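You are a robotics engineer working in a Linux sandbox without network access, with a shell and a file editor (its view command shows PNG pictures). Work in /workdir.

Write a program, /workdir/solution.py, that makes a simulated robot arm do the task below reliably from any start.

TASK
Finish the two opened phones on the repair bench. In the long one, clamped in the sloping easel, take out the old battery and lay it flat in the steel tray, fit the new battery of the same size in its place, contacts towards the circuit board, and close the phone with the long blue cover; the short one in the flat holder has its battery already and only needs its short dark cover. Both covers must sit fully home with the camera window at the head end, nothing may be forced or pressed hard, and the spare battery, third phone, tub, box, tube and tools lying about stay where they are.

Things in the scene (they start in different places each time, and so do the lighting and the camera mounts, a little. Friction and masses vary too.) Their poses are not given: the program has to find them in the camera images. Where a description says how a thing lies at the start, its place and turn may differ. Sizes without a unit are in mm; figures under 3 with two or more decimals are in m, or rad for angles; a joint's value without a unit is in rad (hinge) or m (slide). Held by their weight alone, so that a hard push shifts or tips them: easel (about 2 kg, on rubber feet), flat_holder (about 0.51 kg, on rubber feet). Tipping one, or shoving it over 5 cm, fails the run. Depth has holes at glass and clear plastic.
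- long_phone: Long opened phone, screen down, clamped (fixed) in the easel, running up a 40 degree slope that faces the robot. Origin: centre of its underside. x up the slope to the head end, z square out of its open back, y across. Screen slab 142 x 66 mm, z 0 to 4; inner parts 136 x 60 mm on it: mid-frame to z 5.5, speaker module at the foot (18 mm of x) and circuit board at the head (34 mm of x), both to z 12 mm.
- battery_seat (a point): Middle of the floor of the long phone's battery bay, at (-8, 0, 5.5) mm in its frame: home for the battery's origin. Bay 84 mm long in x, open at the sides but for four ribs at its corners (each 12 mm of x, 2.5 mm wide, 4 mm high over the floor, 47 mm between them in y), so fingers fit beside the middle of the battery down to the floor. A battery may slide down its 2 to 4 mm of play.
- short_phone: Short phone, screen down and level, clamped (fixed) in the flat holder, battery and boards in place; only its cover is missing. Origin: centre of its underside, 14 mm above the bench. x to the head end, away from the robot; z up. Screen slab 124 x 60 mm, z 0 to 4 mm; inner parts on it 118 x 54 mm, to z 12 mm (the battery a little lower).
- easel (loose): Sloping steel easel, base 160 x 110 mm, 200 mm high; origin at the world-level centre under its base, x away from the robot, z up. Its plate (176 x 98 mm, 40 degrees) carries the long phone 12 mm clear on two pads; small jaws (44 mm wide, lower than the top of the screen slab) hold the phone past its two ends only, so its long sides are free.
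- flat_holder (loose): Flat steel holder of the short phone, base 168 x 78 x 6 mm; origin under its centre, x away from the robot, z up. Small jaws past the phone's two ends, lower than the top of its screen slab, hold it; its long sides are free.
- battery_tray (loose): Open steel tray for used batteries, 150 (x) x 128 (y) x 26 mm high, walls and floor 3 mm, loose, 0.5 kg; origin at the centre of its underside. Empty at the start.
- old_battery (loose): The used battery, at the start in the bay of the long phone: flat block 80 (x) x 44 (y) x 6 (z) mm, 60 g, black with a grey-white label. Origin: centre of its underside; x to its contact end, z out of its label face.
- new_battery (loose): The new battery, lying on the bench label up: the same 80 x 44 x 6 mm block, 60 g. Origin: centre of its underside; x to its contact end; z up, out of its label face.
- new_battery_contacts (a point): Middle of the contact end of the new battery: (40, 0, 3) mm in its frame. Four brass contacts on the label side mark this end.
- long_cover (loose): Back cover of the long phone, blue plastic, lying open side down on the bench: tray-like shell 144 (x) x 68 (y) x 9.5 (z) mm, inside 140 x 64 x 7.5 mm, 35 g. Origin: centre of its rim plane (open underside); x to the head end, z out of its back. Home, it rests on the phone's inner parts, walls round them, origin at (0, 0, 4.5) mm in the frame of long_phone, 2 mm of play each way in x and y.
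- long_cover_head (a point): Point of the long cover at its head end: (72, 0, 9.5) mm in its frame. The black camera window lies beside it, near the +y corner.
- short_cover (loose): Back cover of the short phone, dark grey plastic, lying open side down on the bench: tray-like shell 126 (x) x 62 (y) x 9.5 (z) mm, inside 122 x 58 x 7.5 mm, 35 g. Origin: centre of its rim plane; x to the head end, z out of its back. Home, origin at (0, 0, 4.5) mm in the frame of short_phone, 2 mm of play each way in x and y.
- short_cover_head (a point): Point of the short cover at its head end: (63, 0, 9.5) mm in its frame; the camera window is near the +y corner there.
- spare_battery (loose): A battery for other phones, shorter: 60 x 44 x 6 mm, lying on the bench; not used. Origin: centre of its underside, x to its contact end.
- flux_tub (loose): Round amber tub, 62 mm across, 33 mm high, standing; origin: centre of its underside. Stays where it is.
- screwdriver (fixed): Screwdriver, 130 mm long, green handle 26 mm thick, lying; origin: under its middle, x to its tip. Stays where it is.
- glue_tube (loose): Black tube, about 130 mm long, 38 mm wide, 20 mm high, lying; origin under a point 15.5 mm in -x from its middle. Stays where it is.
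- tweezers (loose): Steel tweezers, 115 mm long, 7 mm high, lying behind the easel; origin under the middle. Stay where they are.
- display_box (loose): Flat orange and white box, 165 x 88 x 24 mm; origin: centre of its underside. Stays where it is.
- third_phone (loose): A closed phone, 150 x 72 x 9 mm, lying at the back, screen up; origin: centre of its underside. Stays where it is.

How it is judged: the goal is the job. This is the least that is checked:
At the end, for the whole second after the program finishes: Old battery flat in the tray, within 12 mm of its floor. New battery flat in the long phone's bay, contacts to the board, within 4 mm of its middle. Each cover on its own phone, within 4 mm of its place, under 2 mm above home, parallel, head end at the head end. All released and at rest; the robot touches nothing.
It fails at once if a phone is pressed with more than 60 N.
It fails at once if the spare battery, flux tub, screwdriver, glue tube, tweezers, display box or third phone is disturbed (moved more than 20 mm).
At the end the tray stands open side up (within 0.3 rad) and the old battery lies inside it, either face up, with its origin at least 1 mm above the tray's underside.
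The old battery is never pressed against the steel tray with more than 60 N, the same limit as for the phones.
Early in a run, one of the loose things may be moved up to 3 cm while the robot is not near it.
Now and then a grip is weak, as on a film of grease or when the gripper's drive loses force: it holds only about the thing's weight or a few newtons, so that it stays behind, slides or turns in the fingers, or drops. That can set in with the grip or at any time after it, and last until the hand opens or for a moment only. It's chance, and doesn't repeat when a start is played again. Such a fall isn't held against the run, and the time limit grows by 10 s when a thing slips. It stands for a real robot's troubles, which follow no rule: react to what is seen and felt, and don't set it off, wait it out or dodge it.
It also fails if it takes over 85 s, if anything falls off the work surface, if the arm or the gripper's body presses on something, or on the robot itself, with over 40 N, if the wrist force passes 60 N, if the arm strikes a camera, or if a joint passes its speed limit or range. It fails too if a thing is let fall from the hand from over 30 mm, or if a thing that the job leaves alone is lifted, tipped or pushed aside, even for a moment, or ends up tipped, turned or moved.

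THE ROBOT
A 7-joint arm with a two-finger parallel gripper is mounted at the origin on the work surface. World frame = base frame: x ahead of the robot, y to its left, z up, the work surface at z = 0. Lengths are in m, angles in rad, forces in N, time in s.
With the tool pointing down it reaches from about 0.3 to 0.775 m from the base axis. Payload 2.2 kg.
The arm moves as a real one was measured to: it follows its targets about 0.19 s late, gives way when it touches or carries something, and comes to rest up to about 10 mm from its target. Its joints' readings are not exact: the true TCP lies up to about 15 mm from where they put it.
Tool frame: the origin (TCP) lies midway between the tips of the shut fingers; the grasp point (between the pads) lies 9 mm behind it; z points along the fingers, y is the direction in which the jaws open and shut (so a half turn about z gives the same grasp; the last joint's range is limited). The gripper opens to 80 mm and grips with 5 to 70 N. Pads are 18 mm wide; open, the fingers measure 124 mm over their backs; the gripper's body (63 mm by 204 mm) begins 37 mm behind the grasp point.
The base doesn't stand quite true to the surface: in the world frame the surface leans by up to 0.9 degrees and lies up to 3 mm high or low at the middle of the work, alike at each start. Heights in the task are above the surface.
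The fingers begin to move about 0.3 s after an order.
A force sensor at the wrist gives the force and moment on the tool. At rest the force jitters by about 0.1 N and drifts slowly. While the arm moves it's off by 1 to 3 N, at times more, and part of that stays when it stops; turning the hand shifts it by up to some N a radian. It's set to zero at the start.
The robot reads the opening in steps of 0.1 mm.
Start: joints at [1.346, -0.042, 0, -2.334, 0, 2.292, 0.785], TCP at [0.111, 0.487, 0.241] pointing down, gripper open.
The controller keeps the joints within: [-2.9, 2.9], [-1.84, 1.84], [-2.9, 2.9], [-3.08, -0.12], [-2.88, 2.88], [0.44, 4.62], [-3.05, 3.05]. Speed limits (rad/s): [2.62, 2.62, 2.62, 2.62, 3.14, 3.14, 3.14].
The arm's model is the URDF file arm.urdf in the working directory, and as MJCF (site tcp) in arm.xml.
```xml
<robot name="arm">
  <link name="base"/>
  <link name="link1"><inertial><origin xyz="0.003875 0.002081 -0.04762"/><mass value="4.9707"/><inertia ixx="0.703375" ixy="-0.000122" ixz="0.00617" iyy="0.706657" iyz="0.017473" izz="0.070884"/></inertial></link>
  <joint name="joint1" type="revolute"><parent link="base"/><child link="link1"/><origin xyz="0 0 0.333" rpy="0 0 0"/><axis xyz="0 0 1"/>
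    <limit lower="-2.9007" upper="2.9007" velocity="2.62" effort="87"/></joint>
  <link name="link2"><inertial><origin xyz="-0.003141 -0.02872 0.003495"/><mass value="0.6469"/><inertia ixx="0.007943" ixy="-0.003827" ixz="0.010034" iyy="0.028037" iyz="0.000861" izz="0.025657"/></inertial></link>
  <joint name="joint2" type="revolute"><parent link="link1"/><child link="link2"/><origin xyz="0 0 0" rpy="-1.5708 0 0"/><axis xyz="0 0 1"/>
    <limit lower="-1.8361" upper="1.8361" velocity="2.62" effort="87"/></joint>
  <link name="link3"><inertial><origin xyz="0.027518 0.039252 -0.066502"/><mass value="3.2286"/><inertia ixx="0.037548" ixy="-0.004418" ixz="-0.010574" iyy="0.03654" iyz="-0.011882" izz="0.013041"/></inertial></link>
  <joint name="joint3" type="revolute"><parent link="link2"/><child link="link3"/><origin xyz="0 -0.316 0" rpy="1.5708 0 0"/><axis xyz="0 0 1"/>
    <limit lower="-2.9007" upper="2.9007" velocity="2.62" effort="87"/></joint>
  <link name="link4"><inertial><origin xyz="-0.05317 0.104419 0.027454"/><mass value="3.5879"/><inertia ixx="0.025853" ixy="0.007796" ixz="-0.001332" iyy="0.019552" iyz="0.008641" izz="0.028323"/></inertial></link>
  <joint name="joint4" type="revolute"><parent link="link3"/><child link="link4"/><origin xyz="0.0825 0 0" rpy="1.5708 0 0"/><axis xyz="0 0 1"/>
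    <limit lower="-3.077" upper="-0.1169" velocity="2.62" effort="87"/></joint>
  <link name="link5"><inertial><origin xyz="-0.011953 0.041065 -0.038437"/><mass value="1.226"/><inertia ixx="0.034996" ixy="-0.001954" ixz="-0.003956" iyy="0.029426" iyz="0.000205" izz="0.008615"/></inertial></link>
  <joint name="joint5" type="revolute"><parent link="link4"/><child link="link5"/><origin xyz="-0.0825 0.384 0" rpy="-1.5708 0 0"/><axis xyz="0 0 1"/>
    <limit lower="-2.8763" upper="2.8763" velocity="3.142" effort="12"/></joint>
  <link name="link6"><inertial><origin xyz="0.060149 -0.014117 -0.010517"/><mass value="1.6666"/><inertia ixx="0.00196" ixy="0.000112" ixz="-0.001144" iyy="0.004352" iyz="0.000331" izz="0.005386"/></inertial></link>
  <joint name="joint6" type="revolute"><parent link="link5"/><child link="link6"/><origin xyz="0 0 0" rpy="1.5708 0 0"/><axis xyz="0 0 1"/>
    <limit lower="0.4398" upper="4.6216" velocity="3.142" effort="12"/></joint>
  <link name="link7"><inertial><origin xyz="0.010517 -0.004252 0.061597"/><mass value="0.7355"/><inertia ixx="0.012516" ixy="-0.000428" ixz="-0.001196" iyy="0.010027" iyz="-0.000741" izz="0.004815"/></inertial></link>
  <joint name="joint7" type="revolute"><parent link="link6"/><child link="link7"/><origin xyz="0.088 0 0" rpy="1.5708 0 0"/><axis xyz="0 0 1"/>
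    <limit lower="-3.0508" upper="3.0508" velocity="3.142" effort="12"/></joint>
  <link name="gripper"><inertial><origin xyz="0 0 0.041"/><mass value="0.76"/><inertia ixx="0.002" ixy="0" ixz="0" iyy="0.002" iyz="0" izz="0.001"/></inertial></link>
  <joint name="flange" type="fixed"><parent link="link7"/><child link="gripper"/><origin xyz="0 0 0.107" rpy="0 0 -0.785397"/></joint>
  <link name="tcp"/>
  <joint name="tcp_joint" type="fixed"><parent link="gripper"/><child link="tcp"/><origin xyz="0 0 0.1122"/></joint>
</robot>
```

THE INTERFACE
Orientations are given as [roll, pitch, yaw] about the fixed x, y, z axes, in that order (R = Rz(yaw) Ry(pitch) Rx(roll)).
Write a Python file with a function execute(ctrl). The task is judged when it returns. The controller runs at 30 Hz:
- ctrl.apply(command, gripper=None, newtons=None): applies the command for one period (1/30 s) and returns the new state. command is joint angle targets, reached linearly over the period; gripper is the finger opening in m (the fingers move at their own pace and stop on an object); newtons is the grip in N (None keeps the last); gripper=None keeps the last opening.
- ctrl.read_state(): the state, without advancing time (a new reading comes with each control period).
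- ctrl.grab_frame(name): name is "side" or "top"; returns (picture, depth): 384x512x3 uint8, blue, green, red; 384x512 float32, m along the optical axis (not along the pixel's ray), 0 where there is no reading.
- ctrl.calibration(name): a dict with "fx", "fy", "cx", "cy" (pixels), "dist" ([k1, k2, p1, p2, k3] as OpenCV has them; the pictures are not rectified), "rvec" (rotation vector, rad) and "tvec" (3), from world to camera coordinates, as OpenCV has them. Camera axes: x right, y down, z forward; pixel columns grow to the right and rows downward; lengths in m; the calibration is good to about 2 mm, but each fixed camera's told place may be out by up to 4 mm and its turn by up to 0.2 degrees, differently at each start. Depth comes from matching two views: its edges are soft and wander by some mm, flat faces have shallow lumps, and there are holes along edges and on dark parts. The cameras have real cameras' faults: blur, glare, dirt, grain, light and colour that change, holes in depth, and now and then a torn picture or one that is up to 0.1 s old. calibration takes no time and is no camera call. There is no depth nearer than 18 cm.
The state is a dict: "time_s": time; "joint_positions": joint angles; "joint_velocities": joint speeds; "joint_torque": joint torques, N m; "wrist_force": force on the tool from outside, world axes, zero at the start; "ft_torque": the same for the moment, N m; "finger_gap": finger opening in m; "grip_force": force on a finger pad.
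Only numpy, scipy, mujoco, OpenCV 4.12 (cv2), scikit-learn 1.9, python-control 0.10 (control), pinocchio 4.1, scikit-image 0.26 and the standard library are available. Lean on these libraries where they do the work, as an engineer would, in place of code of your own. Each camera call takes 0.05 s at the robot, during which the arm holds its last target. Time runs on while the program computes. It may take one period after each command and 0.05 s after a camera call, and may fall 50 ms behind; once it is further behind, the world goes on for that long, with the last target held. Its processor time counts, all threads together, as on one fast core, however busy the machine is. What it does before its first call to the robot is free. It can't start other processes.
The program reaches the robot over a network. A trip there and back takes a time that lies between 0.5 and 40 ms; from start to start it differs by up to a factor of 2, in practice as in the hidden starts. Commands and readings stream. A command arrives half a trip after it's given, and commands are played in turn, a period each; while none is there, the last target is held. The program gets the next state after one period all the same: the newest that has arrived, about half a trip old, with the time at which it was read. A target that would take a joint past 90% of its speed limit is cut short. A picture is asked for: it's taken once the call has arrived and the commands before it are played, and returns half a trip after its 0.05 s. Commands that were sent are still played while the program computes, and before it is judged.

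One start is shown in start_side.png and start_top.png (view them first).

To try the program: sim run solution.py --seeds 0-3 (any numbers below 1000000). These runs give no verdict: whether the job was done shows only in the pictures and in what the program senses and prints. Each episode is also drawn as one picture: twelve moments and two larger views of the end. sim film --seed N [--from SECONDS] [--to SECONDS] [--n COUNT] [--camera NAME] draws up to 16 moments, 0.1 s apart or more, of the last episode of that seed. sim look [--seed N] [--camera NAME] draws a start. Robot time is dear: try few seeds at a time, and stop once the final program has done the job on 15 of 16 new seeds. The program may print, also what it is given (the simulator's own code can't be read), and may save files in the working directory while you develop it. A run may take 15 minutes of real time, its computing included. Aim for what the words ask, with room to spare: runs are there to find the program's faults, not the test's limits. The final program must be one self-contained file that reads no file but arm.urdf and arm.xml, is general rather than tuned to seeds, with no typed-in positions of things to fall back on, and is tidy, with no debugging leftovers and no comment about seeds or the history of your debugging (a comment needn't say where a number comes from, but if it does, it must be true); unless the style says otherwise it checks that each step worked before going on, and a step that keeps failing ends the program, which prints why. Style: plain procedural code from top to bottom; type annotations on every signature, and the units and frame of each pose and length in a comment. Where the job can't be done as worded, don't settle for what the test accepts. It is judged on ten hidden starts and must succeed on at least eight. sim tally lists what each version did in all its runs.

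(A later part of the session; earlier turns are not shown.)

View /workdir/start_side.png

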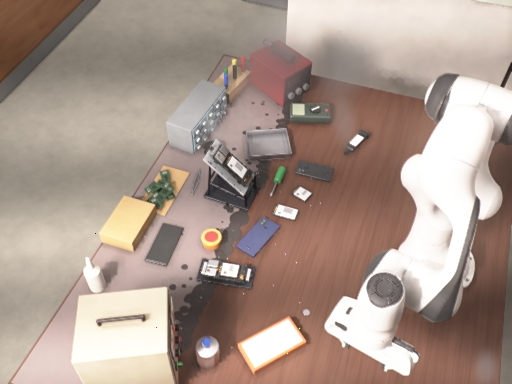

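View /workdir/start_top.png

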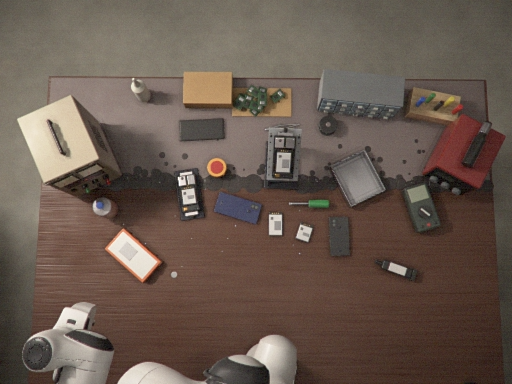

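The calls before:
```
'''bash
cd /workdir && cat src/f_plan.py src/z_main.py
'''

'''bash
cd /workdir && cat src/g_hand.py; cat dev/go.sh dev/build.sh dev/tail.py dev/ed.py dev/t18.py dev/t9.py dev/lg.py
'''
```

```text
# ------------------------------------------------------------------------------------- getting about

HOVER = 0.045        # distance from a part's place at which travel ends and careful moves begin (m)
SLIDE_OPENING = 0.012   # of the fingers while their tips slide a part along the bench (m)
PALM = box_points((-31.5, 31.5), (-102, 102), (45, 45), 8)   # underside of the gripper's body (hand frame)


def hand_points(opening: float) -> Array:
    """Points (m, hand frame) on the outside of the hand with the fingers this far (m) apart."""
    finger = np.vstack([box_points((-10, 10), (0, 12), (0, 0), 4), box_points((-11, 11), (17, 17), (14, 14), 4),
                        box_points((-12, 12), (23, 23), (26, 26), 4)]) + [0, opening / 2, 0]
    return np.vstack([PALM, finger, finger * [1, -1, 1]])


def part_points(part: Part) -> Array:
    """Points (m, its own frame) on a part's underside."""
    length, width, _ = part.shape.size
    return box_points((-length / 2, length / 2), (-width / 2, width / 2), (0, 0), 4)


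def carried_points(arm: Arm) -> Array:
    """Points (m, hand frame) on the hand and on what it holds."""
    if arm.part is None:
        return hand_points(arm.opening)
    return np.vstack([hand_points(arm.part.shape.size[1] * MM), transform(arm.held, part_points(arm.part))])


def path_headroom(arm: Arm, path: Array, tight: Array, wide: Array) -> float:
    """Least room (m) along a joint path: by the tight height map near its ends, by the wide one between."""
    poses = [kinematics(arm, joints)[0] for joints in path[::2]]
    points = carried_points(arm)
    room = 1.0
    for pose in poses:
        from_end = min(np.linalg.norm(pose[:2, 3] - end[:2, 3]) for end in (poses[0], poses[-1]))
        room = min(room, headroom(tight if from_end < 0.035 else wide, transform(pose, points)))
    return room


def travel(arm: Arm, scene: Scene, goal: Array | None) -> None:
    """Move to the goal's joint readings (rad) by the quickest way that clears everything."""
    if goal is None:
        raise Failure("a place that the hand must go to is out of the arm's range")
    heights = obstacles(scene)
    wide = np.maximum(grown(heights, 0.018) + 0.012, 0.02)
    ends = (arm.setpoints[0], goal)
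    at_ends = np.array([transform(kinematics(arm, joints)[0], carried_points(arm)) for joints in ends])
    tight = heights if headroom(grown(heights, 0.003), at_ends) > 0 else grown(heights, -0.009)
    places = [kinematics(arm, joints)[0][:3, 3] for joints in ends]
    swing = np.eye(7)[0] * (np.arctan2(places[1][1], places[1][0]) - np.arctan2(places[0][1], places[0][0]))
    paths = []
    for level in (0.0, 0.08, 0.12, 0.17, 0.22, 0.28):
        first, last = (follow(arm, joints, np.array([0, 0, max(level - place[2], 0)]), 0.1 if place[2] > 0.1 else 1.0)
                       for joints, place in zip(ends, places))
        paths += [timed_path(arm, [first, *between, last, goal], 0.7) for between in ([], [first + swing], [last - swing])]
    best = (-np.inf, None)
    for path in sorted(paths, key=len):
        best = max(best, (path_headroom(arm, path, tight, wide), path), key=lambda option: option[0])
        if best[0] > 0:
            break
    print('  travel',len(best[1]),round(best[0],3),arm.state['time_s'])#DBG
    if best[0] < -0.015:
        raise Failure("there is no clear way for the hand")
    for joints in best[1]:
        servo(arm, joints)
        if np.linalg.norm(arm.forces[0]) > 20:
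            stay_put(arm)
            raise Failure("the hand met something on its way")
    settle(arm)


def leaning_pose(bearing: float, radius: float, height: float) -> Array:
    """A hand pose at this bearing (rad), radius and height (m), leaning so that the top camera sees the fingers."""
    return turn(z=bearing) @ shift(radius, 0, height) @ turn(y=-SLOPE)


def stand_back(arm: Arm, scene: Scene, wanted: list[tuple[Shape, Array]]) -> None:
    """Go to the nearest place from which the arm hides little of the wanted things, and look."""
    top = scene.cameras[0]
    here = hand_pose(arm)
    best = (np.inf, None)
    for bearing in np.arange(-0.9, 0.91, 0.15):
        pose = leaning_pose(bearing, 0.47, 0.26)
        joints = solve_joints(arm, pose)
        mask = arm_mask(arm, joints, top).astype(np.float32)
        hidden = 0.0
        for shape, place in wanted:
            length, width, height = shape.size
            face = box_points((-length / 2, length / 2), (-width / 2, width / 2), (height, height), 12)
            hidden += max(sample(mask, project(top, transform(place, face)[None])[0]).mean() - 0.2, 0)
        cost = 3 * hidden + np.linalg.norm(pose[:2, 3] - here[:2, 3])
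        best = min(best, (cost, joints), key=lambda option: option[0])
    travel(arm, scene, best[1])
    look(arm, scene)


def square_grips(part: Part) -> list[Array]:
    """Upright hand poses round a part (in its frame), the nearest to its middle first."""
    return [shift(along) for along in sorted(np.linspace(-1, 1, 9) * part.off_centre, key=abs)]


def fitting_grips(scene: Scene, part: Part) -> list[Array]:
    """Hand poses round a part (in its frame) that leave the hand room when the part is home.

    Beside something tall the hand must hold the short cover near its foot and lean back.
    """
    if part.stand is not HOLDER:
        return square_grips(part)
    home, heights = home_of(scene, part), obstacles(scene)
    leaning = [shift(along, 0, 0.009 * np.sin(lean)) @ turn(y=-lean)
               for lean in (0.35, 0.55, 0.7, 0.85) for along in (-0.015, -0.03, -0.046)]
    for margin in (0.006, 0.003, 0.0, -0.003, -0.006):
        roomy = grown(heights, margin)
        for grips in (square_grips(part), leaning):
            grips = [grip for grip in grips if headroom(roomy, transform(home @ grip, PALM)) > 0.002]
            if grips:
                return grips
    raise Failure(f"there is no room for the hand at the {part.stand.name}")


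def clear_grip(arm: Arm, part: Part, pose: Array, grips: list[Array], heights: Array) -> Array | None:
    """The first of the grips (part's frame) that the height map and the arm allow at pose, as a hand pose."""
    points = hand_points(part.opening)
    for grip in grips:
        if headroom(heights, transform(pose @ grip, points)) > 0.003 and solve_joints(arm, pose @ grip) is not None:
            return pose @ grip
    return None


def plan_grip(arm: Arm, scene: Scene, part: Part, pose: Array, grips: list[Array]) -> Array | None:
    """Hand pose, from among the grips (part's frame), for a part on the bench at pose; None if there is no room."""
    heights = obstacles(scene, part.name)
    hands = (clear_grip(arm, part, pose, grips, grown(heights, margin)) for margin in (0.009, 0.006, 0.003))
    return next((hand for hand in hands if hand is not None), None)


def plan_slide(arm: Arm, scene: Scene, part: Part, pose: Array) -> tuple[Array, Array]:
    """Hand pose on top of a hemmed-in part, and the shortest shift (m, bench axes) that frees it for gripping."""
    heights, grips = obstacles(scene, part.name), square_grips(part)
    roomy, close = grown(heights, 0.012), grown(heights, 0.006)
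    beside = np.where(covered_by(part.shape, pose, 3), NO_OBSTACLE, close)
    underside, fingers = transform(pose, part_points(part)), hand_points(SLIDE_OPENING)
    bearing = np.arctan2(pose[1, 3], pose[0, 3])
    hands = [shift(*pose[:2, 3], part.shape.size[2] * MM) @ turn(z=bearing + angle)
             for angle in sorted(np.linspace(-np.pi / 2, np.pi / 2, 13), key=abs)]
    for distance in np.arange(0.015, 0.2, 0.01):
        for angle in np.arange(0, 2 * np.pi, np.pi / 12):
            move = distance * np.array([np.cos(angle), np.sin(angle), 0])
            way = np.linspace(0, 1, 8)[:, None, None] * move
            if headroom(beside, underside + way) < 0 or clear_grip(arm, part, shift(*move) @ pose, grips, roomy) is None:
                continue
            for hand in hands:
                clear = headroom(close, transform(hand, fingers) + way) > 0.003
                if clear and all(solve_joints(arm, end) is not None for end in (hand, shift(*move) @ hand)):
                    return hand, move
    raise Failure(f"there is no room to grip the {part.name} or to slide it out")


def way_out(arm: Arm, scene: Scene) -> Array:
    """Shortest level shift (m, bench axes) after which the held part can be lifted clear of its neighbours."""
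    heights = obstacles(scene)
    roomy = grown(heights, 0.003)
    hand = aimed_pose(arm)
    part = transform(hand @ arm.held, part_points(arm.part))
    fingers = transform(hand, hand_points(arm.state["finger_gap"]))
    for distance in np.arange(0, 0.07, 0.006):
        for angle in np.arange(0, 2 * np.pi, np.pi / 8):
            move = distance * np.array([np.cos(angle), np.sin(angle), 0])
            swept = fingers + np.linspace(0, 1, 6)[:, None, None] * move
            if headroom(roomy, part + move) > 0 and headroom(heights, swept) > 0:
                return move
    return np.zeros(3)


def free_place(arm: Arm, scene: Scene) -> Array:
    """Pose on the bench, close to the hand, where the held part can be laid down and gripped afresh."""
    part, heights = arm.part, obstacles(scene)
    roomy, grips = grown(heights, 0.015), fitting_grips(scene, part)
    room = cv2.distanceTransform((heights < 0).astype(np.uint8), cv2.DIST_L2, 5) * CELL
    free = (MAP_RADIUS > 0.35) & (MAP_RADIUS < 0.6) & (MAP_XY[..., 0] > 0.25) & (room > part.shape.size[1] * MM)
    spots = MAP_XY[::6, ::6][free[::6, ::6]]
    for x, y in spots[np.linalg.norm(spots - hand_pose(arm)[:2, 3], axis=1).argsort()]:
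        for angle in (0, -1.2, 1.2):
            place = shift(x, y) @ turn(z=np.arctan2(y, x) + angle)
            needs = ((place, [inverse(arm.held)]), (place, grips), (shift(-0.05 * x, -0.05 * y) @ place, grips))
            if headroom(roomy, transform(place, part_points(part))) > 0 and all(
                    clear_grip(arm, part, pose, options, roomy) is not None for pose, options in needs):
                return place
    raise Failure(f"there is no free place to lay the {part.name} down")


def showing_pose(arm: Arm, scene: Scene, near: Array) -> Array | None:
    """Joint readings (rad), with the hand close to the pose near, that show the held dark cover against the wood."""
    top, points = scene.cameras[0], carried_points(arm)
    heights = grown(obstacles(scene), 0.02)
    length, width, height = arm.part.shape.size
    face = transform(arm.held, box_points((-10, length / 2 + 12), (-width / 2 - 12, width / 2 + 12), (height, height), 8))
    colours = cv2.blur(scene.backdrop, (3, 3)) + 8
    redness = np.log(colours[..., 2] / colours[..., 0])
    grey, wood = np.percentile(redness[120:300, 130:400], (8, 75))
    wooden = np.clip((redness - grey) / (0.6 * (wood - grey)), 0, 1).astype(np.float32)
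    options = []
    for bearing in np.arctan2(near[1, 3], near[0, 3]) + np.linspace(-0.4, 0.4, 9):
        for radius in (0.44, 0.48, 0.52, 0.56):
            hand = leaning_pose(bearing, radius, 0.14)
            if headroom(heights, transform(hand, points)) > 0.02:
                plain = sample(wooden, project(top, transform(hand, face)[None])[0]).mean()
                options.append((np.linalg.norm(hand[:2, 3] - near[:2, 3]) - plain, hand))
    solutions = (solve_joints(arm, hand) for _, hand in sorted(options, key=lambda option: option[0]))
    return next((joints for joints in solutions if joints is not None), None)


# ------------------------------------------------------------------------------------------- the job

TRIES = 5


def seen_on_phone(scene: Scene, part: Part, stand: Shape, seat_pose: Array) -> Array | None:
    """Pose of a part lying at or near seat_pose (in the stand's frame), or None if it is not seen there."""
    guess = scene.things[stand.name][1] @ seat_pose
    for spread in ([0.002, 0.002, 0.001, 0.01, 0.02, 0.015], [0.012, 0.006, 0.003, 0.04, 0.06, 0.08]):
        pose, _, found = fit_edges(scene.views, part.shape.edges, guess, np.array(spread))
        print('  on phone',part.name,round(found,2),(twist_between(guess,pose)*1e3).round(1))#DBG
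        if found > 0.6 and (part.shape is BATTERY or window_contrast(scene.views, part.shape, pose) > WINDOW_SEEN):
            return pose
    return None


def is_home(scene: Scene, part: Part) -> bool:
    """Whether the newest pictures show the part where it belongs."""
    home = home_of(scene, part)
    if part is OLD_BATTERY:
        inside = footprint(home, (-50, 50), (-40, 40))
        return any(search(scene, shape, inside) is not None for shape in (BATTERY, BATTERY_BACK))
    pose = seen_on_phone(scene, part, part.stand, part.home)
    return pose is not None and bool((np.abs(twist_between(home, pose)) < [0.0045, 0.004, 0.003, 0.08, 0.08, 0.05]).all())


def find_again(arm: Arm, scene: Scene, part: Part) -> None:
    """Find a part that is not where it was, on its phone or anywhere on the bench, looking from both sides."""
    stand, seat_pose = (EASEL, BATTERY_SEAT) if part is OLD_BATTERY else (part.stand, part.home)
    scene.things.pop(part.name, None)
    for _ in range(2):
        pose = seen_on_phone(scene, part, stand, seat_pose)
        shape = part.shape
        if pose is None:
            pose = search(scene, shape, unclaimed(scene, part.name))
        if pose is None and part is OLD_BATTERY:
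            shape, pose = BATTERY_BACK, search(scene, BATTERY_BACK, unclaimed(scene, part.name))
        if pose is not None:
            scene.things[part.name] = (shape, pose)
            return
        other_side = -0.8 * np.sign(hand_pose(arm)[1, 3])
        travel(arm, scene, solve_joints(arm, leaning_pose(other_side, 0.47, 0.26)))
        look(arm, scene)
    raise Failure(f"the {part.name} is lost, or lies face down or where it cannot be gripped")


def in_view_for(scene: Scene, parts: tuple[Part, ...]) -> list[tuple[Shape, Array]]:
    """The things that must be seen to deal with these parts."""
    names = {name for part in parts for name in (part.name, part.stand.name)}
    return [scene.things[name] for name in sorted(names) if name in scene.things]


def renew(arm: Arm, scene: Scene, part: Part) -> None:
    """Renew the poses of a part and of its stand from the newest pictures."""
    if not refind(scene, part.stand.name) and part.stand is not TRAY:
        print(f"the {part.stand.name} is not seen well; keeping its last pose")
    on_bench = part.name in scene.things and scene.things[part.name][1][2, 3] < 0.002
    if not (on_bench and refind(scene, part.name)):
        find_again(arm, scene, part)


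def attempt(arm: Arm, scene: Scene, part: Part, following: tuple[Part, ...]) -> None:
    """Try once to move a part to its place and see it there; Setback if that goes wrong."""
    if not pick(arm, scene, part):
        lay_down(arm, scene, free_place(arm, scene))
        if not pick(arm, scene, part):
            raise Setback(f"there is no room for the grip that the {part.name} needs")
    if part is OLD_BATTERY:
        take_to_tray(arm, scene)
    else:
        take_to_phone(arm, scene)
    stand_back(arm, scene, in_view_for(scene, (part, *following)))
    if not is_home(scene, part):
        raise Setback(f"the {part.name} is not seen in its place")


def bring_home(arm: Arm, scene: Scene, part: Part, following: tuple[Part, ...]) -> None:
    """Move one part to its place, trying again after a setback; the following parts are kept in view."""
    for _ in range(TRIES):
        try:
            return attempt(arm, scene, part, following)
        except Setback as setback:
            print(f"{arm.state['time_s']:.1f} s: {setback}")
        if arm.part is not None:
            with suppress(Setback):
                lay_down(arm, scene, free_place(arm, scene))
        if arm.part is not None:
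            raise Failure(f"the {part.name} could not be laid down again")
        stand_back(arm, scene, in_view_for(scene, (part, *following)))
        # Pictures can show that a battery is home; a cover must be felt to go home.
        if part.shape is BATTERY and is_home(scene, part):
            return
        renew(arm, scene, part)
    raise Failure(f"the {part.name} is still not in its place after {TRIES} tries")


def execute(ctrl: Any) -> None:
    """Do the job; if it cannot be finished, print why."""
    model = mujoco.MjModel.from_xml_path("arm.xml")
    cameras = [open_camera(ctrl, name) for name in ("top", "side")]
    arm = open_arm(ctrl, model)
    try:
        scene = first_survey(arm, cameras)
        for index, part in enumerate(PARTS):
            if index:
                renew(arm, scene, part)
            bring_home(arm, scene, part, PARTS[index + 1:index + 2])
            print(f"{arm.state['time_s']:.1f} s: the {part.name} is in its place")
    except (Failure, Setback) as failure:
        stay_put(arm)
        wait(arm, 0.2)
        print(f"stopped: {failure}")
```

```text
# ------------------------------------------------------------------------------------------ handling

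TOUCH = 3.0          # force that counts as meeting a surface (N)
WALL_TOUCH = 1.1     # the same sideways, under what slides the flat holder (N)
BUMP = 12.0          # force that stops a move through free space (N)
GIVE = 0.0002        # how far the hand has gone on by the time a wall is felt (m)
OVERSHOOT = 0.003    # how far past home, in x and y, a part's first corner is lowered (m)


def check_grip(arm: Arm) -> None:
    """Setback if the fingers have closed on nothing."""
    if arm.state["finger_gap"] < arm.part.shape.size[1] * MM - 0.004:
        name, arm.part = arm.part.name, None
        raise Setback(f"the {name} slipped out of the fingers")


def close_fingers(arm: Arm, rise: Array) -> None:
    """Shut the fingers, first rising to the hand pose rise, and then giving way to what they meet."""
    arm.opening = 0.0
    glide(arm, rise, 0.02, np.inf)
    gaps = []
    while len(gaps) < 45 and not (len(gaps) > 5 and np.ptp(gaps[-4:]) < 0.0003 and arm.state["grip_force"] > 1):
        if np.linalg.norm(contact_force(arm)) > 2 * TOUCH:
            stay_put(arm)
        wait(arm, PERIOD)
        gaps.append(arm.state["finger_gap"])
    stay_put(arm)


def let_go(arm: Arm, scene: Scene, place: Array) -> None:
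    """Open the fingers, note that the part was left at the pose place, and draw back."""
    part, arm.part = arm.part, None
    scene.things[part.name] = (part.shape, place)
    arm.opening = min(max(part.opening, arm.state["finger_gap"] + 0.01), 0.08)
    for _ in range(40):
        wait(arm, PERIOD)
        if arm.state["finger_gap"] > arm.opening - 0.002:
            break
    else:
        raise Failure("the fingers do not open")
    draw_back(arm, place[:3, 2])


def draw_back(arm: Arm, up: Array) -> None:
    """Move the hand off along up (unit vector, bench frame), stopping if it catches."""
    if glide(arm, shift(*HOVER * up) @ aimed_pose(arm), 0.13, 2 * BUMP, -up):
        raise Setback("the hand caught on something as it drew back")


def lower(arm: Arm, goal: Array, up: Array, short: float, past: float, speed: float) -> float | None:
    """Bring the hand down against up (unit vector, bench frame) to a pose, feeling for the last part of the way.

    It slows to speed (m/s) when short (m) of the pose and gives up when past (m) it. Returns how far
    above the pose (m) it met something, or None.
    """
    if not glide(arm, shift(*short * up) @ goal, 0.1, 2 * TOUCH, up):
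        if not glide(arm, shift(*-past * up) @ goal, speed, TOUCH, up):
            return None
    return float((hand_pose(arm) - goal)[:3, 3] @ up)


def hover_over(arm: Arm, scene: Scene, hand: Array, up: Array) -> None:
    """Travel to HOVER short of a hand pose, along up (unit vector, bench frame)."""
    joints = solve_joints(arm, hand)
    travel(arm, scene, None if joints is None else follow(arm, joints, HOVER * up, 1.0))


def renew_easel(scene: Scene) -> None:
    """Renew the easel's pose from its head end, with the hand hovering over it."""
    last = scene.things[EASEL.name][1]
    pose, _, found = fit_edges(scene.views[:1], EASEL.edges, last, ON_BENCH / 2)
    if found < 0.6:
        pose, _, found = fit_edges(scene.views[:1], EASEL.edges, last, ON_BENCH * [4, 4, 1, 1, 1, 2])
    if found > 0.6 and np.abs(twist_between(last, pose)[:2]).max() > 0.003:
        scene.things[EASEL.name] = (EASEL, pose)
        scene.things[OLD_BATTERY.name] = (BATTERY, pose @ inverse(last) @ scene.things[OLD_BATTERY.name][1])
        raise Setback("the easel has been moved")


def slide_free(arm: Arm, scene: Scene, part: Part) -> None:
    """Rest the fingertips on a hemmed-in part and slide it to where it can be gripped."""
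    shape, pose = scene.things[part.name]
    hand, move = plan_slide(arm, scene, part, pose)
    up = pose[:3, 2]
    arm.opening = SLIDE_OPENING
    hover_over(arm, scene, hand, up)
    height = lower(arm, hand, up, 0.005, 0.005, 0.015)
    print('  slide',move,height,arm.state['time_s'])#DBG
    if height is not None and height < 0.004:
        pressed = shift(z=height - 0.0025) @ hand
        glide(arm, pressed, 0.02, np.inf)
        glide(arm, shift(*move) @ pressed, 0.08, 2 * BUMP)
        wait(arm, LAG * PERIOD)
        print('  slid',contact_force(arm),arm.state['time_s'])#DBG
        scene.things[part.name] = (shape, shift(*(hand_pose(arm) - hand)[:2, 3]) @ pose)
        scene.heights[covered_by(shape, pose, 6)] = 0
    draw_back(arm, up)


def pick(arm: Arm, scene: Scene, part: Part) -> bool:
    """Grip a part where it lies and lift it clear; False if there was no room for a grip that suits its home."""
    shape, pose = scene.things[part.name]
    up = pose[:3, 2]
    on_bench = pose[2, 3] < 0.002
    on_floor = on_bench or shape is BATTERY
    grips = fitting_grips(scene, part)
    hand = plan_grip(arm, scene, part, pose, grips) if on_bench else pose @ grips[0]
    makeshift = hand is None
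    if makeshift:
        hand = plan_grip(arm, scene, part, pose, square_grips(part))
    if hand is None:
        slide_free(arm, scene, part)
        raise Setback(f"the {part.name} had to be slid clear of its neighbours")
    arm.opening = part.opening
    hover_over(arm, scene, hand, up)
    if up[2] < 0.9:
        look(arm, scene)
        if part is OLD_BATTERY:
            renew_easel(scene)
    height = lower(arm, hand, up, 0.005, 0.009 if on_floor else 0.0, 0.018)
    print('  touch',part.name,height,twist_between(pose,hand).round(3),arm.state['time_s'])#DBG
    if (height is None and on_floor) or (height or 0) > 0.0045:
        draw_back(arm, up)
        raise Setback(f"the fingertips did not come down beside the {part.name}")
    if on_floor:
        learn_height(arm, -height, up)
    close_fingers(arm, shift(*0.0008 * up) @ hand_pose(arm))
    arm.part, arm.held = part, shift(z=-0.0008) @ inverse(hand) @ pose
    del scene.things[part.name]
    if on_bench:
        scene.heights[covered_by(shape, pose, 6)] = 0
    print('  grip',arm.state['finger_gap'],arm.state['grip_force'],contact_force(arm).round(1),twist_between(hand,hand_pose(arm)).round(4),arm.state['time_s'])#DBG
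    check_grip(arm)
    if on_bench:
        move = way_out(arm, scene)
        if move.any():
            print('  way out',move)#DBG
            glide(arm, shift(*move + 0.001 * up) @ aimed_pose(arm), 0.06, BUMP)
    draw_back(arm, up)
    check_grip(arm)
    return not makeshift


def lay_down(arm: Arm, scene: Scene, place: Array) -> None:
    """Lay the held part on a level surface, at the pose place."""
    hand, up = place @ inverse(arm.held), place[:3, 2]
    hover_over(arm, scene, hand, up)
    check_grip(arm)
    height = lower(arm, hand, up, 0.006, 0.01, 0.02)
    print('  lay',height,arm.state['time_s'])#DBG
    check_grip(arm)
    if height is None or height > 0.025:
        draw_back(arm, up)
        raise Setback(f"the {arm.part.name} did not come to rest where it should")
    let_go(arm, scene, place)


def inspect_grip(arm: Arm, scene: Scene) -> None:
    """Measure how the part sits in the leaning hand; Setback if it cannot be fitted like that."""
    look(arm, scene)
    check_grip(arm)
    part, hand = arm.part, hand_pose(arm)
    guess = hand @ arm.held
    pose, _, found = fit_edges(scene.views, part.shape.edges, guess, np.array([0.01, 0.0015, 0.001, 0.005, 0.06, 0.015]))
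    print('  inspect',round(found,2),(twist_between(guess,pose)*1e3).round(1),arm.state['time_s'])#DBG
    if abs(twist_between(guess, pose)[4]) < 0.06:
        guess = guess @ shift(twist_between(guess, pose)[0])
        pose, _, found = fit_edges(scene.views, part.shape.edges, guess, np.array([0.002, 0.0006, HELD, HELD, HELD, 0.007]))
        print('     then',round(found,2),(twist_between(hand@arm.held,pose)*1e3).round(1))#DBG
    if found < 0.5:
        raise Setback(f"the {part.name} is not seen where it should be in the hand")
    slip = np.abs(twist_between(hand @ arm.held, pose))
    arm.held = inverse(hand) @ pose
    if slip[4] > 0.12 or (slip[0] > 0.006 and abs(inverse(arm.held)[0, 3]) > part.off_centre + 0.004):
        raise Setback(f"the {part.name} has slipped in the fingers")


def take_to_tray(arm: Arm, scene: Scene) -> None:
    """Lay the held battery flat in the middle of the tray."""
    if hand_pose(arm)[2, 2] < 0.9:
        inspect_grip(arm, scene)
        refind(scene, TRAY.name)
    home = home_of(scene, arm.part)
    heights = grown(obstacles(scene, TRAY.name), 0.015)
    bearing = np.arctan2(home[1, 3], home[0, 3])
    places = sorted((home @ turn(z=angle) for angle in np.arange(8) * np.pi / 4),
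                    key=lambda place: -np.cos(yaw_of(place) - bearing))
    for place in places:
        hand = place @ inverse(arm.held)
        if headroom(heights, transform(hand, PALM)) > 0.005 and solve_joints(arm, hand) is not None:
            return lay_down(arm, scene, place)
    raise Failure("there is no room for the hand over the tray")


def seating_pose(arm: Arm, home: Array, corner: Array, tilt: float) -> Array:
    """Hand pose that puts the held part's first corner at corner (m from its place at home, in home's frame).

    tilt is the share of the part's full tilt.
    """
    pivot = shift(*arm.part.corner)
    return home @ shift(*corner) @ pivot @ turn(*tilt * np.array(arm.part.tilt)) @ inverse(pivot) @ inverse(arm.held)


def corner_now(arm: Arm, home: Array) -> Array:
    """Where the held part's first corner is (m from its place at home, in home's frame)."""
    corner = np.r_[arm.part.corner, 0]
    return transform(inverse(home) @ hand_pose(arm) @ arm.held, corner) - corner


def seat(arm: Arm, home: Array, deeper: float, twist: float) -> bool:
    """Fit the held part by touch; True if it came fully home.

    One corner is lowered past the walls that it must go between, slid back to each wall in turn and
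    centred in its play; then the part is levelled and let down. deeper (m) lowers the corner further,
    and twist (rad) turns the part about it.
    """
    part, up = arm.part, home[:3, 2]
    home = home @ shift(*part.corner) @ turn(z=twist) @ inverse(shift(*part.corner))
    corner = np.array([OVERSHOOT, OVERSHOOT, part.dip - deeper])
    touched = lower(arm, seating_pose(arm, home, corner, 1), up, 0.004, 0.0, 0.02) is not None
    if touched or contact_force(arm) @ up > TOUCH / 2:
        corner[2] = corner_now(arm, home)[2] + 0.001
        print('  early contact',corner_now(arm,home).round(4))#DBG
        glide(arm, seating_pose(arm, home, corner, 1), 0.02, np.inf)
    settle(arm)
    for axis in (0, 1):
        corner[axis] = -part.play[axis] - 0.008
        if not glide(arm, seating_pose(arm, home, corner, 1), 0.013, WALL_TOUCH, home[:3, axis]):
            print('  no wall',axis)#DBG
            return False
        wait(arm, 3 * PERIOD)
        corner[axis] = corner_now(arm, home)[axis] + part.play[axis] + GIVE
        print('  wall',axis,(corner*1e3).round(1),(corner_now(arm,home)*1e3).round(1),(contact_force(arm)@home[:3,:3]).round(1),arm.state['time_s'])#DBG
        glide(arm, seating_pose(arm, home, corner, 1), 0.025, np.inf)
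    corner[2] = 0.0025
    touched = glide(arm, seating_pose(arm, home, corner, 0), 0.02, 2 * TOUCH, up)
    print('  level',touched,(twist_between(home,hand_pose(arm)@arm.held)*1e3).round(1),(contact_force(arm)@home[:3,:3]).round(1))#DBG
    corner[2] = -0.006
    touched = touched or glide(arm, seating_pose(arm, home, corner, 0), 0.012, 2 * TOUCH, up)
    print('  down',touched,(twist_between(home,hand_pose(arm)@arm.held)*1e3).round(1),(contact_force(arm)@home[:3,:3]).round(1),arm.state['time_s'])#DBG
    return touched and (inverse(home) @ hand_pose(arm) @ arm.held)[2, 3] < 0.0022


def take_to_phone(arm: Arm, scene: Scene) -> None:
    """Carry the held part to its phone, fit it and let go."""
    part = arm.part
    home = home_of(scene, part)
    up = home[:3, 2]
    for deeper, twist in ((0.0, 0.0), (0.001, 0.016), (0.001, -0.016)):
        if part.stand is HOLDER:
            travel(arm, scene, showing_pose(arm, scene, home))
            inspect_grip(arm, scene)
        if part.stand is HOLDER or not deeper:
            hover_over(arm, scene, seating_pose(arm, home, np.array([OVERSHOOT, OVERSHOOT, 0]), 1), up)
        if part.stand is EASEL:
            inspect_grip(arm, scene)
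        check_grip(arm)
        seated = seat(arm, home, deeper, twist)
        check_grip(arm)
        if seated:
            return let_go(arm, scene, home)
        print(f"the {part.name} did not go home")
        draw_back(arm, up)
    raise Setback(f"the {part.name} does not fit as it is held")


cd /workdir; sh dev/build.sh; sim run dev/dbg.py --seeds $1 > /tmp/out_$1.txt; grep -v -E 'travel|  grip|level|peaks_|File "|\^\^|~~' /tmp/out_$1.txt | sed -E 's/([0-9]\.[0-9]{4})[0-9]+/\1/g; s/^    //' 
cd /workdir; cat src/*.py dev/tail.py > dev/dbg.py; cat src/*.py | grep -v '#DBG' > solution.py


_execute=execute; _fit=fit_edges; _fits=[]; _now=[0]
def fit_edges(views,edges,guess,spread):
    r=_fit(views,edges,guess,spread); import sys
    _fits.append((_now[0],sys._getframe(1).f_code.co_name,list(views),edges,guess,spread,r)); return r
def execute(ctrl):
    import pickle
    class R:
        def __init__(s): s.log=[]
        def calibration(s,n): return ctrl.calibration(n)
        def read_state(s): r=ctrl.read_state(); s.log.append(('r',r)); return r
        def apply(s,*a):
            r=ctrl.apply(*a); s.log.append(('a',r,a)); _now[0]=r['time_s']
            if r['time_s']>84.5+EXTRA: raise KeyError('late')
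            return r
        def grab_frame(s,n): r=ctrl.grab_frame(n); s.log.append(('g',r,n)); return r
    r=R()
    try: _execute(r)
    finally:
        k=abs(ctrl.calibration('top')['tvec'][0]*10); print('log %08.5f'%k)
        vs={id(v):v for f in _fits for v in f[2]}
        pickle.dump(([l for l in r.log if l[0]!='g'],{i:(vars(v.camera)|{'rays':0},v.image.astype(np.float16),v.depth.astype(np.float16),v.nearest.astype(np.float16)) for i,v in vs.items()},[(t,n,[id(v) for v in w],*x) for t,n,w,*x in _fits]),open('/workdir/data/run_%08.5f.pkl'%k,'wb'))
EXTRA=0
def sub(f,a,b):
    s=open(f).read(); assert a in s,(f,a); open(f,'w').write(s.replace(a,b))
def cut(f,a,b,new):
    s=open(f).read(); i=s.index(a); j=s.index(b,i) if b else len(s); open(f,'w').write(s[:i]+new+s[j:])
from t9 import *
o=[]
for k,d in enumerate(recs()):
    arm,sc=start(d); T=sc.things['easel'][1]; o.append(S.twist_between(T,S.match(sc.views[:1],sc.heights,S.EASEL,S.around(T,.05))[0])[[0,1,5]]*1e3)
print(np.array(o).T.round())
from off import *
import mujoco
M=mujoco.MjModel.from_xml_path('/workdir/arm.xml')
def start(d):
    c=Fake(d); c.read_state=lambda:d['s']; arm=S.open_arm(c,M); return arm,S.first_survey(arm,[S.open_camera(c,n) for n in('top','side')])
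if __name__=='__main__':
  pics=[]; m0=S.match; w0=S.window_contrast; f0=S.fit_edges; msg=[]
  def m(v,h,sh,al): r=m0(v,h,sh,al); msg.append(f'| {sh.name[:5]} {r[1]:.2f}'); return r
  def w(*a): r=w0(*a); msg.append(f'w{max(r,1/r):.1f}'); return r
  def f(*a): r=f0(*a); msg.append(f'f{r[2]:.2f}'); return r
  S.match=m;S.window_contrast=w;S.fit_edges=f
  for k,d in enumerate(recs()):
    t0=time.process_time(); msg.clear()
    try: arm,sc=start(d)
    except S.Failure as e: print(k,e,*msg); pics.append(pics[-1]*0); continue
    print(k,*msg,round(time.process_time()-t0,2))
    I=cv2.resize(sc.views[0].image.clip(0,255).astype(np.uint8),None,fx=2,fy=2)
    for sh,T in list(sc.things.values())+[(S.Shape('',(200,10,14),0,0,0,0),sc.screwdriver)]:
        a,b,h=np.array(sh.size)/[2e3,2e3,1e3]; pts=S.project(sc.views[0].camera,S.transform(T,np.array([[0,0,h],[a,0,h],[a,b,h],[-a,b,h],[-a,-b,h],[a,-b,h],[a,0,h]])))[0]
        cv2.polylines(I,[np.rint((pts if sh.name else pts[:2])*2+.5).astype(np.int32)],False,(0,255,0) if sh.name else (0,0,255),1)
    pics.append(cv2.resize(I[200:600,200:840],None,fx=.75,fy=.75,interpolation=cv2.INTER_AREA))
  cv2.imwrite('/tmp/a.png',np.vstack([np.hstack(pics[i:i+4]) for i in range(0,24,4)]))
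from off import *
import mujoco
import matplotlib; matplotlib.use('Agg'); import matplotlib.pyplot as plt
class C:
    def read_state(s): return {'joint_positions':np.zeros(7),'wrist_force':np.zeros(3)}
arm=S.open_arm(C(),mujoco.MjModel.from_xml_path('/workdir/arm.xml'))
def load(k):
    log,V,F=pickle.load(open(f'/workdir/data/run_{k}.pkl','rb'))
    V={i:S.View(S.Camera(**c),*[x.astype(np.float32) for x in r]) for i,(c,*r) in V.items()}
    return [l for l in log if l[0]=='a'],[(t,n,[V[i] for i in w],*x) for t,n,w,*x in F]
def plot(log,spans):
    f,ax=plt.subplots(3,len(spans),figsize=(20,12),squeeze=False)
    for j,(a,b) in enumerate(spans):
        L=[l for l in log if a<=l[1]['time_s']<=b]; t=[l[1]['time_s'] for l in L]; P=[S.kinematics(arm,l[1]['joint_positions'])[0] for l in L]
        e=np.array([S.twist_between(P[-1],p) for p in P]); ax[0,j].plot(t,e[:,:3]*1e3,'.-'); ax[0,j].set_ylim(-4,14); ax[1,j].plot(t,e[:,3:]*1e3); ax[2,j].plot(t,np.array([l[1]['wrist_force'] for l in L])@P[-1][:3,:3])
    [a.grid() for a in ax.ravel()]; plt.tight_layout(); plt.savefig('/tmp/b.png',dpi=85)
def fits(F,names):
    pics=[]
    for t,n,vs,E,g,sp,(T,I,f) in F:
        if n in names:
            p=np.hstack([draw(v,[(E,T)],T[:3,3],34,4) for v in vs*2][:2]); cv2.putText(p,f'{t:.1f} {n[:7]} {f:.2f}',(4,16),0,.5,(0,255,255)); pics.append(p)
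    pics+=[pics[0]*0]*(-len(pics)%3); cv2.imwrite('/tmp/a.png',np.vstack([np.hstack(pics[i:i+3]) for i in range(0,len(pics),3)]))
```

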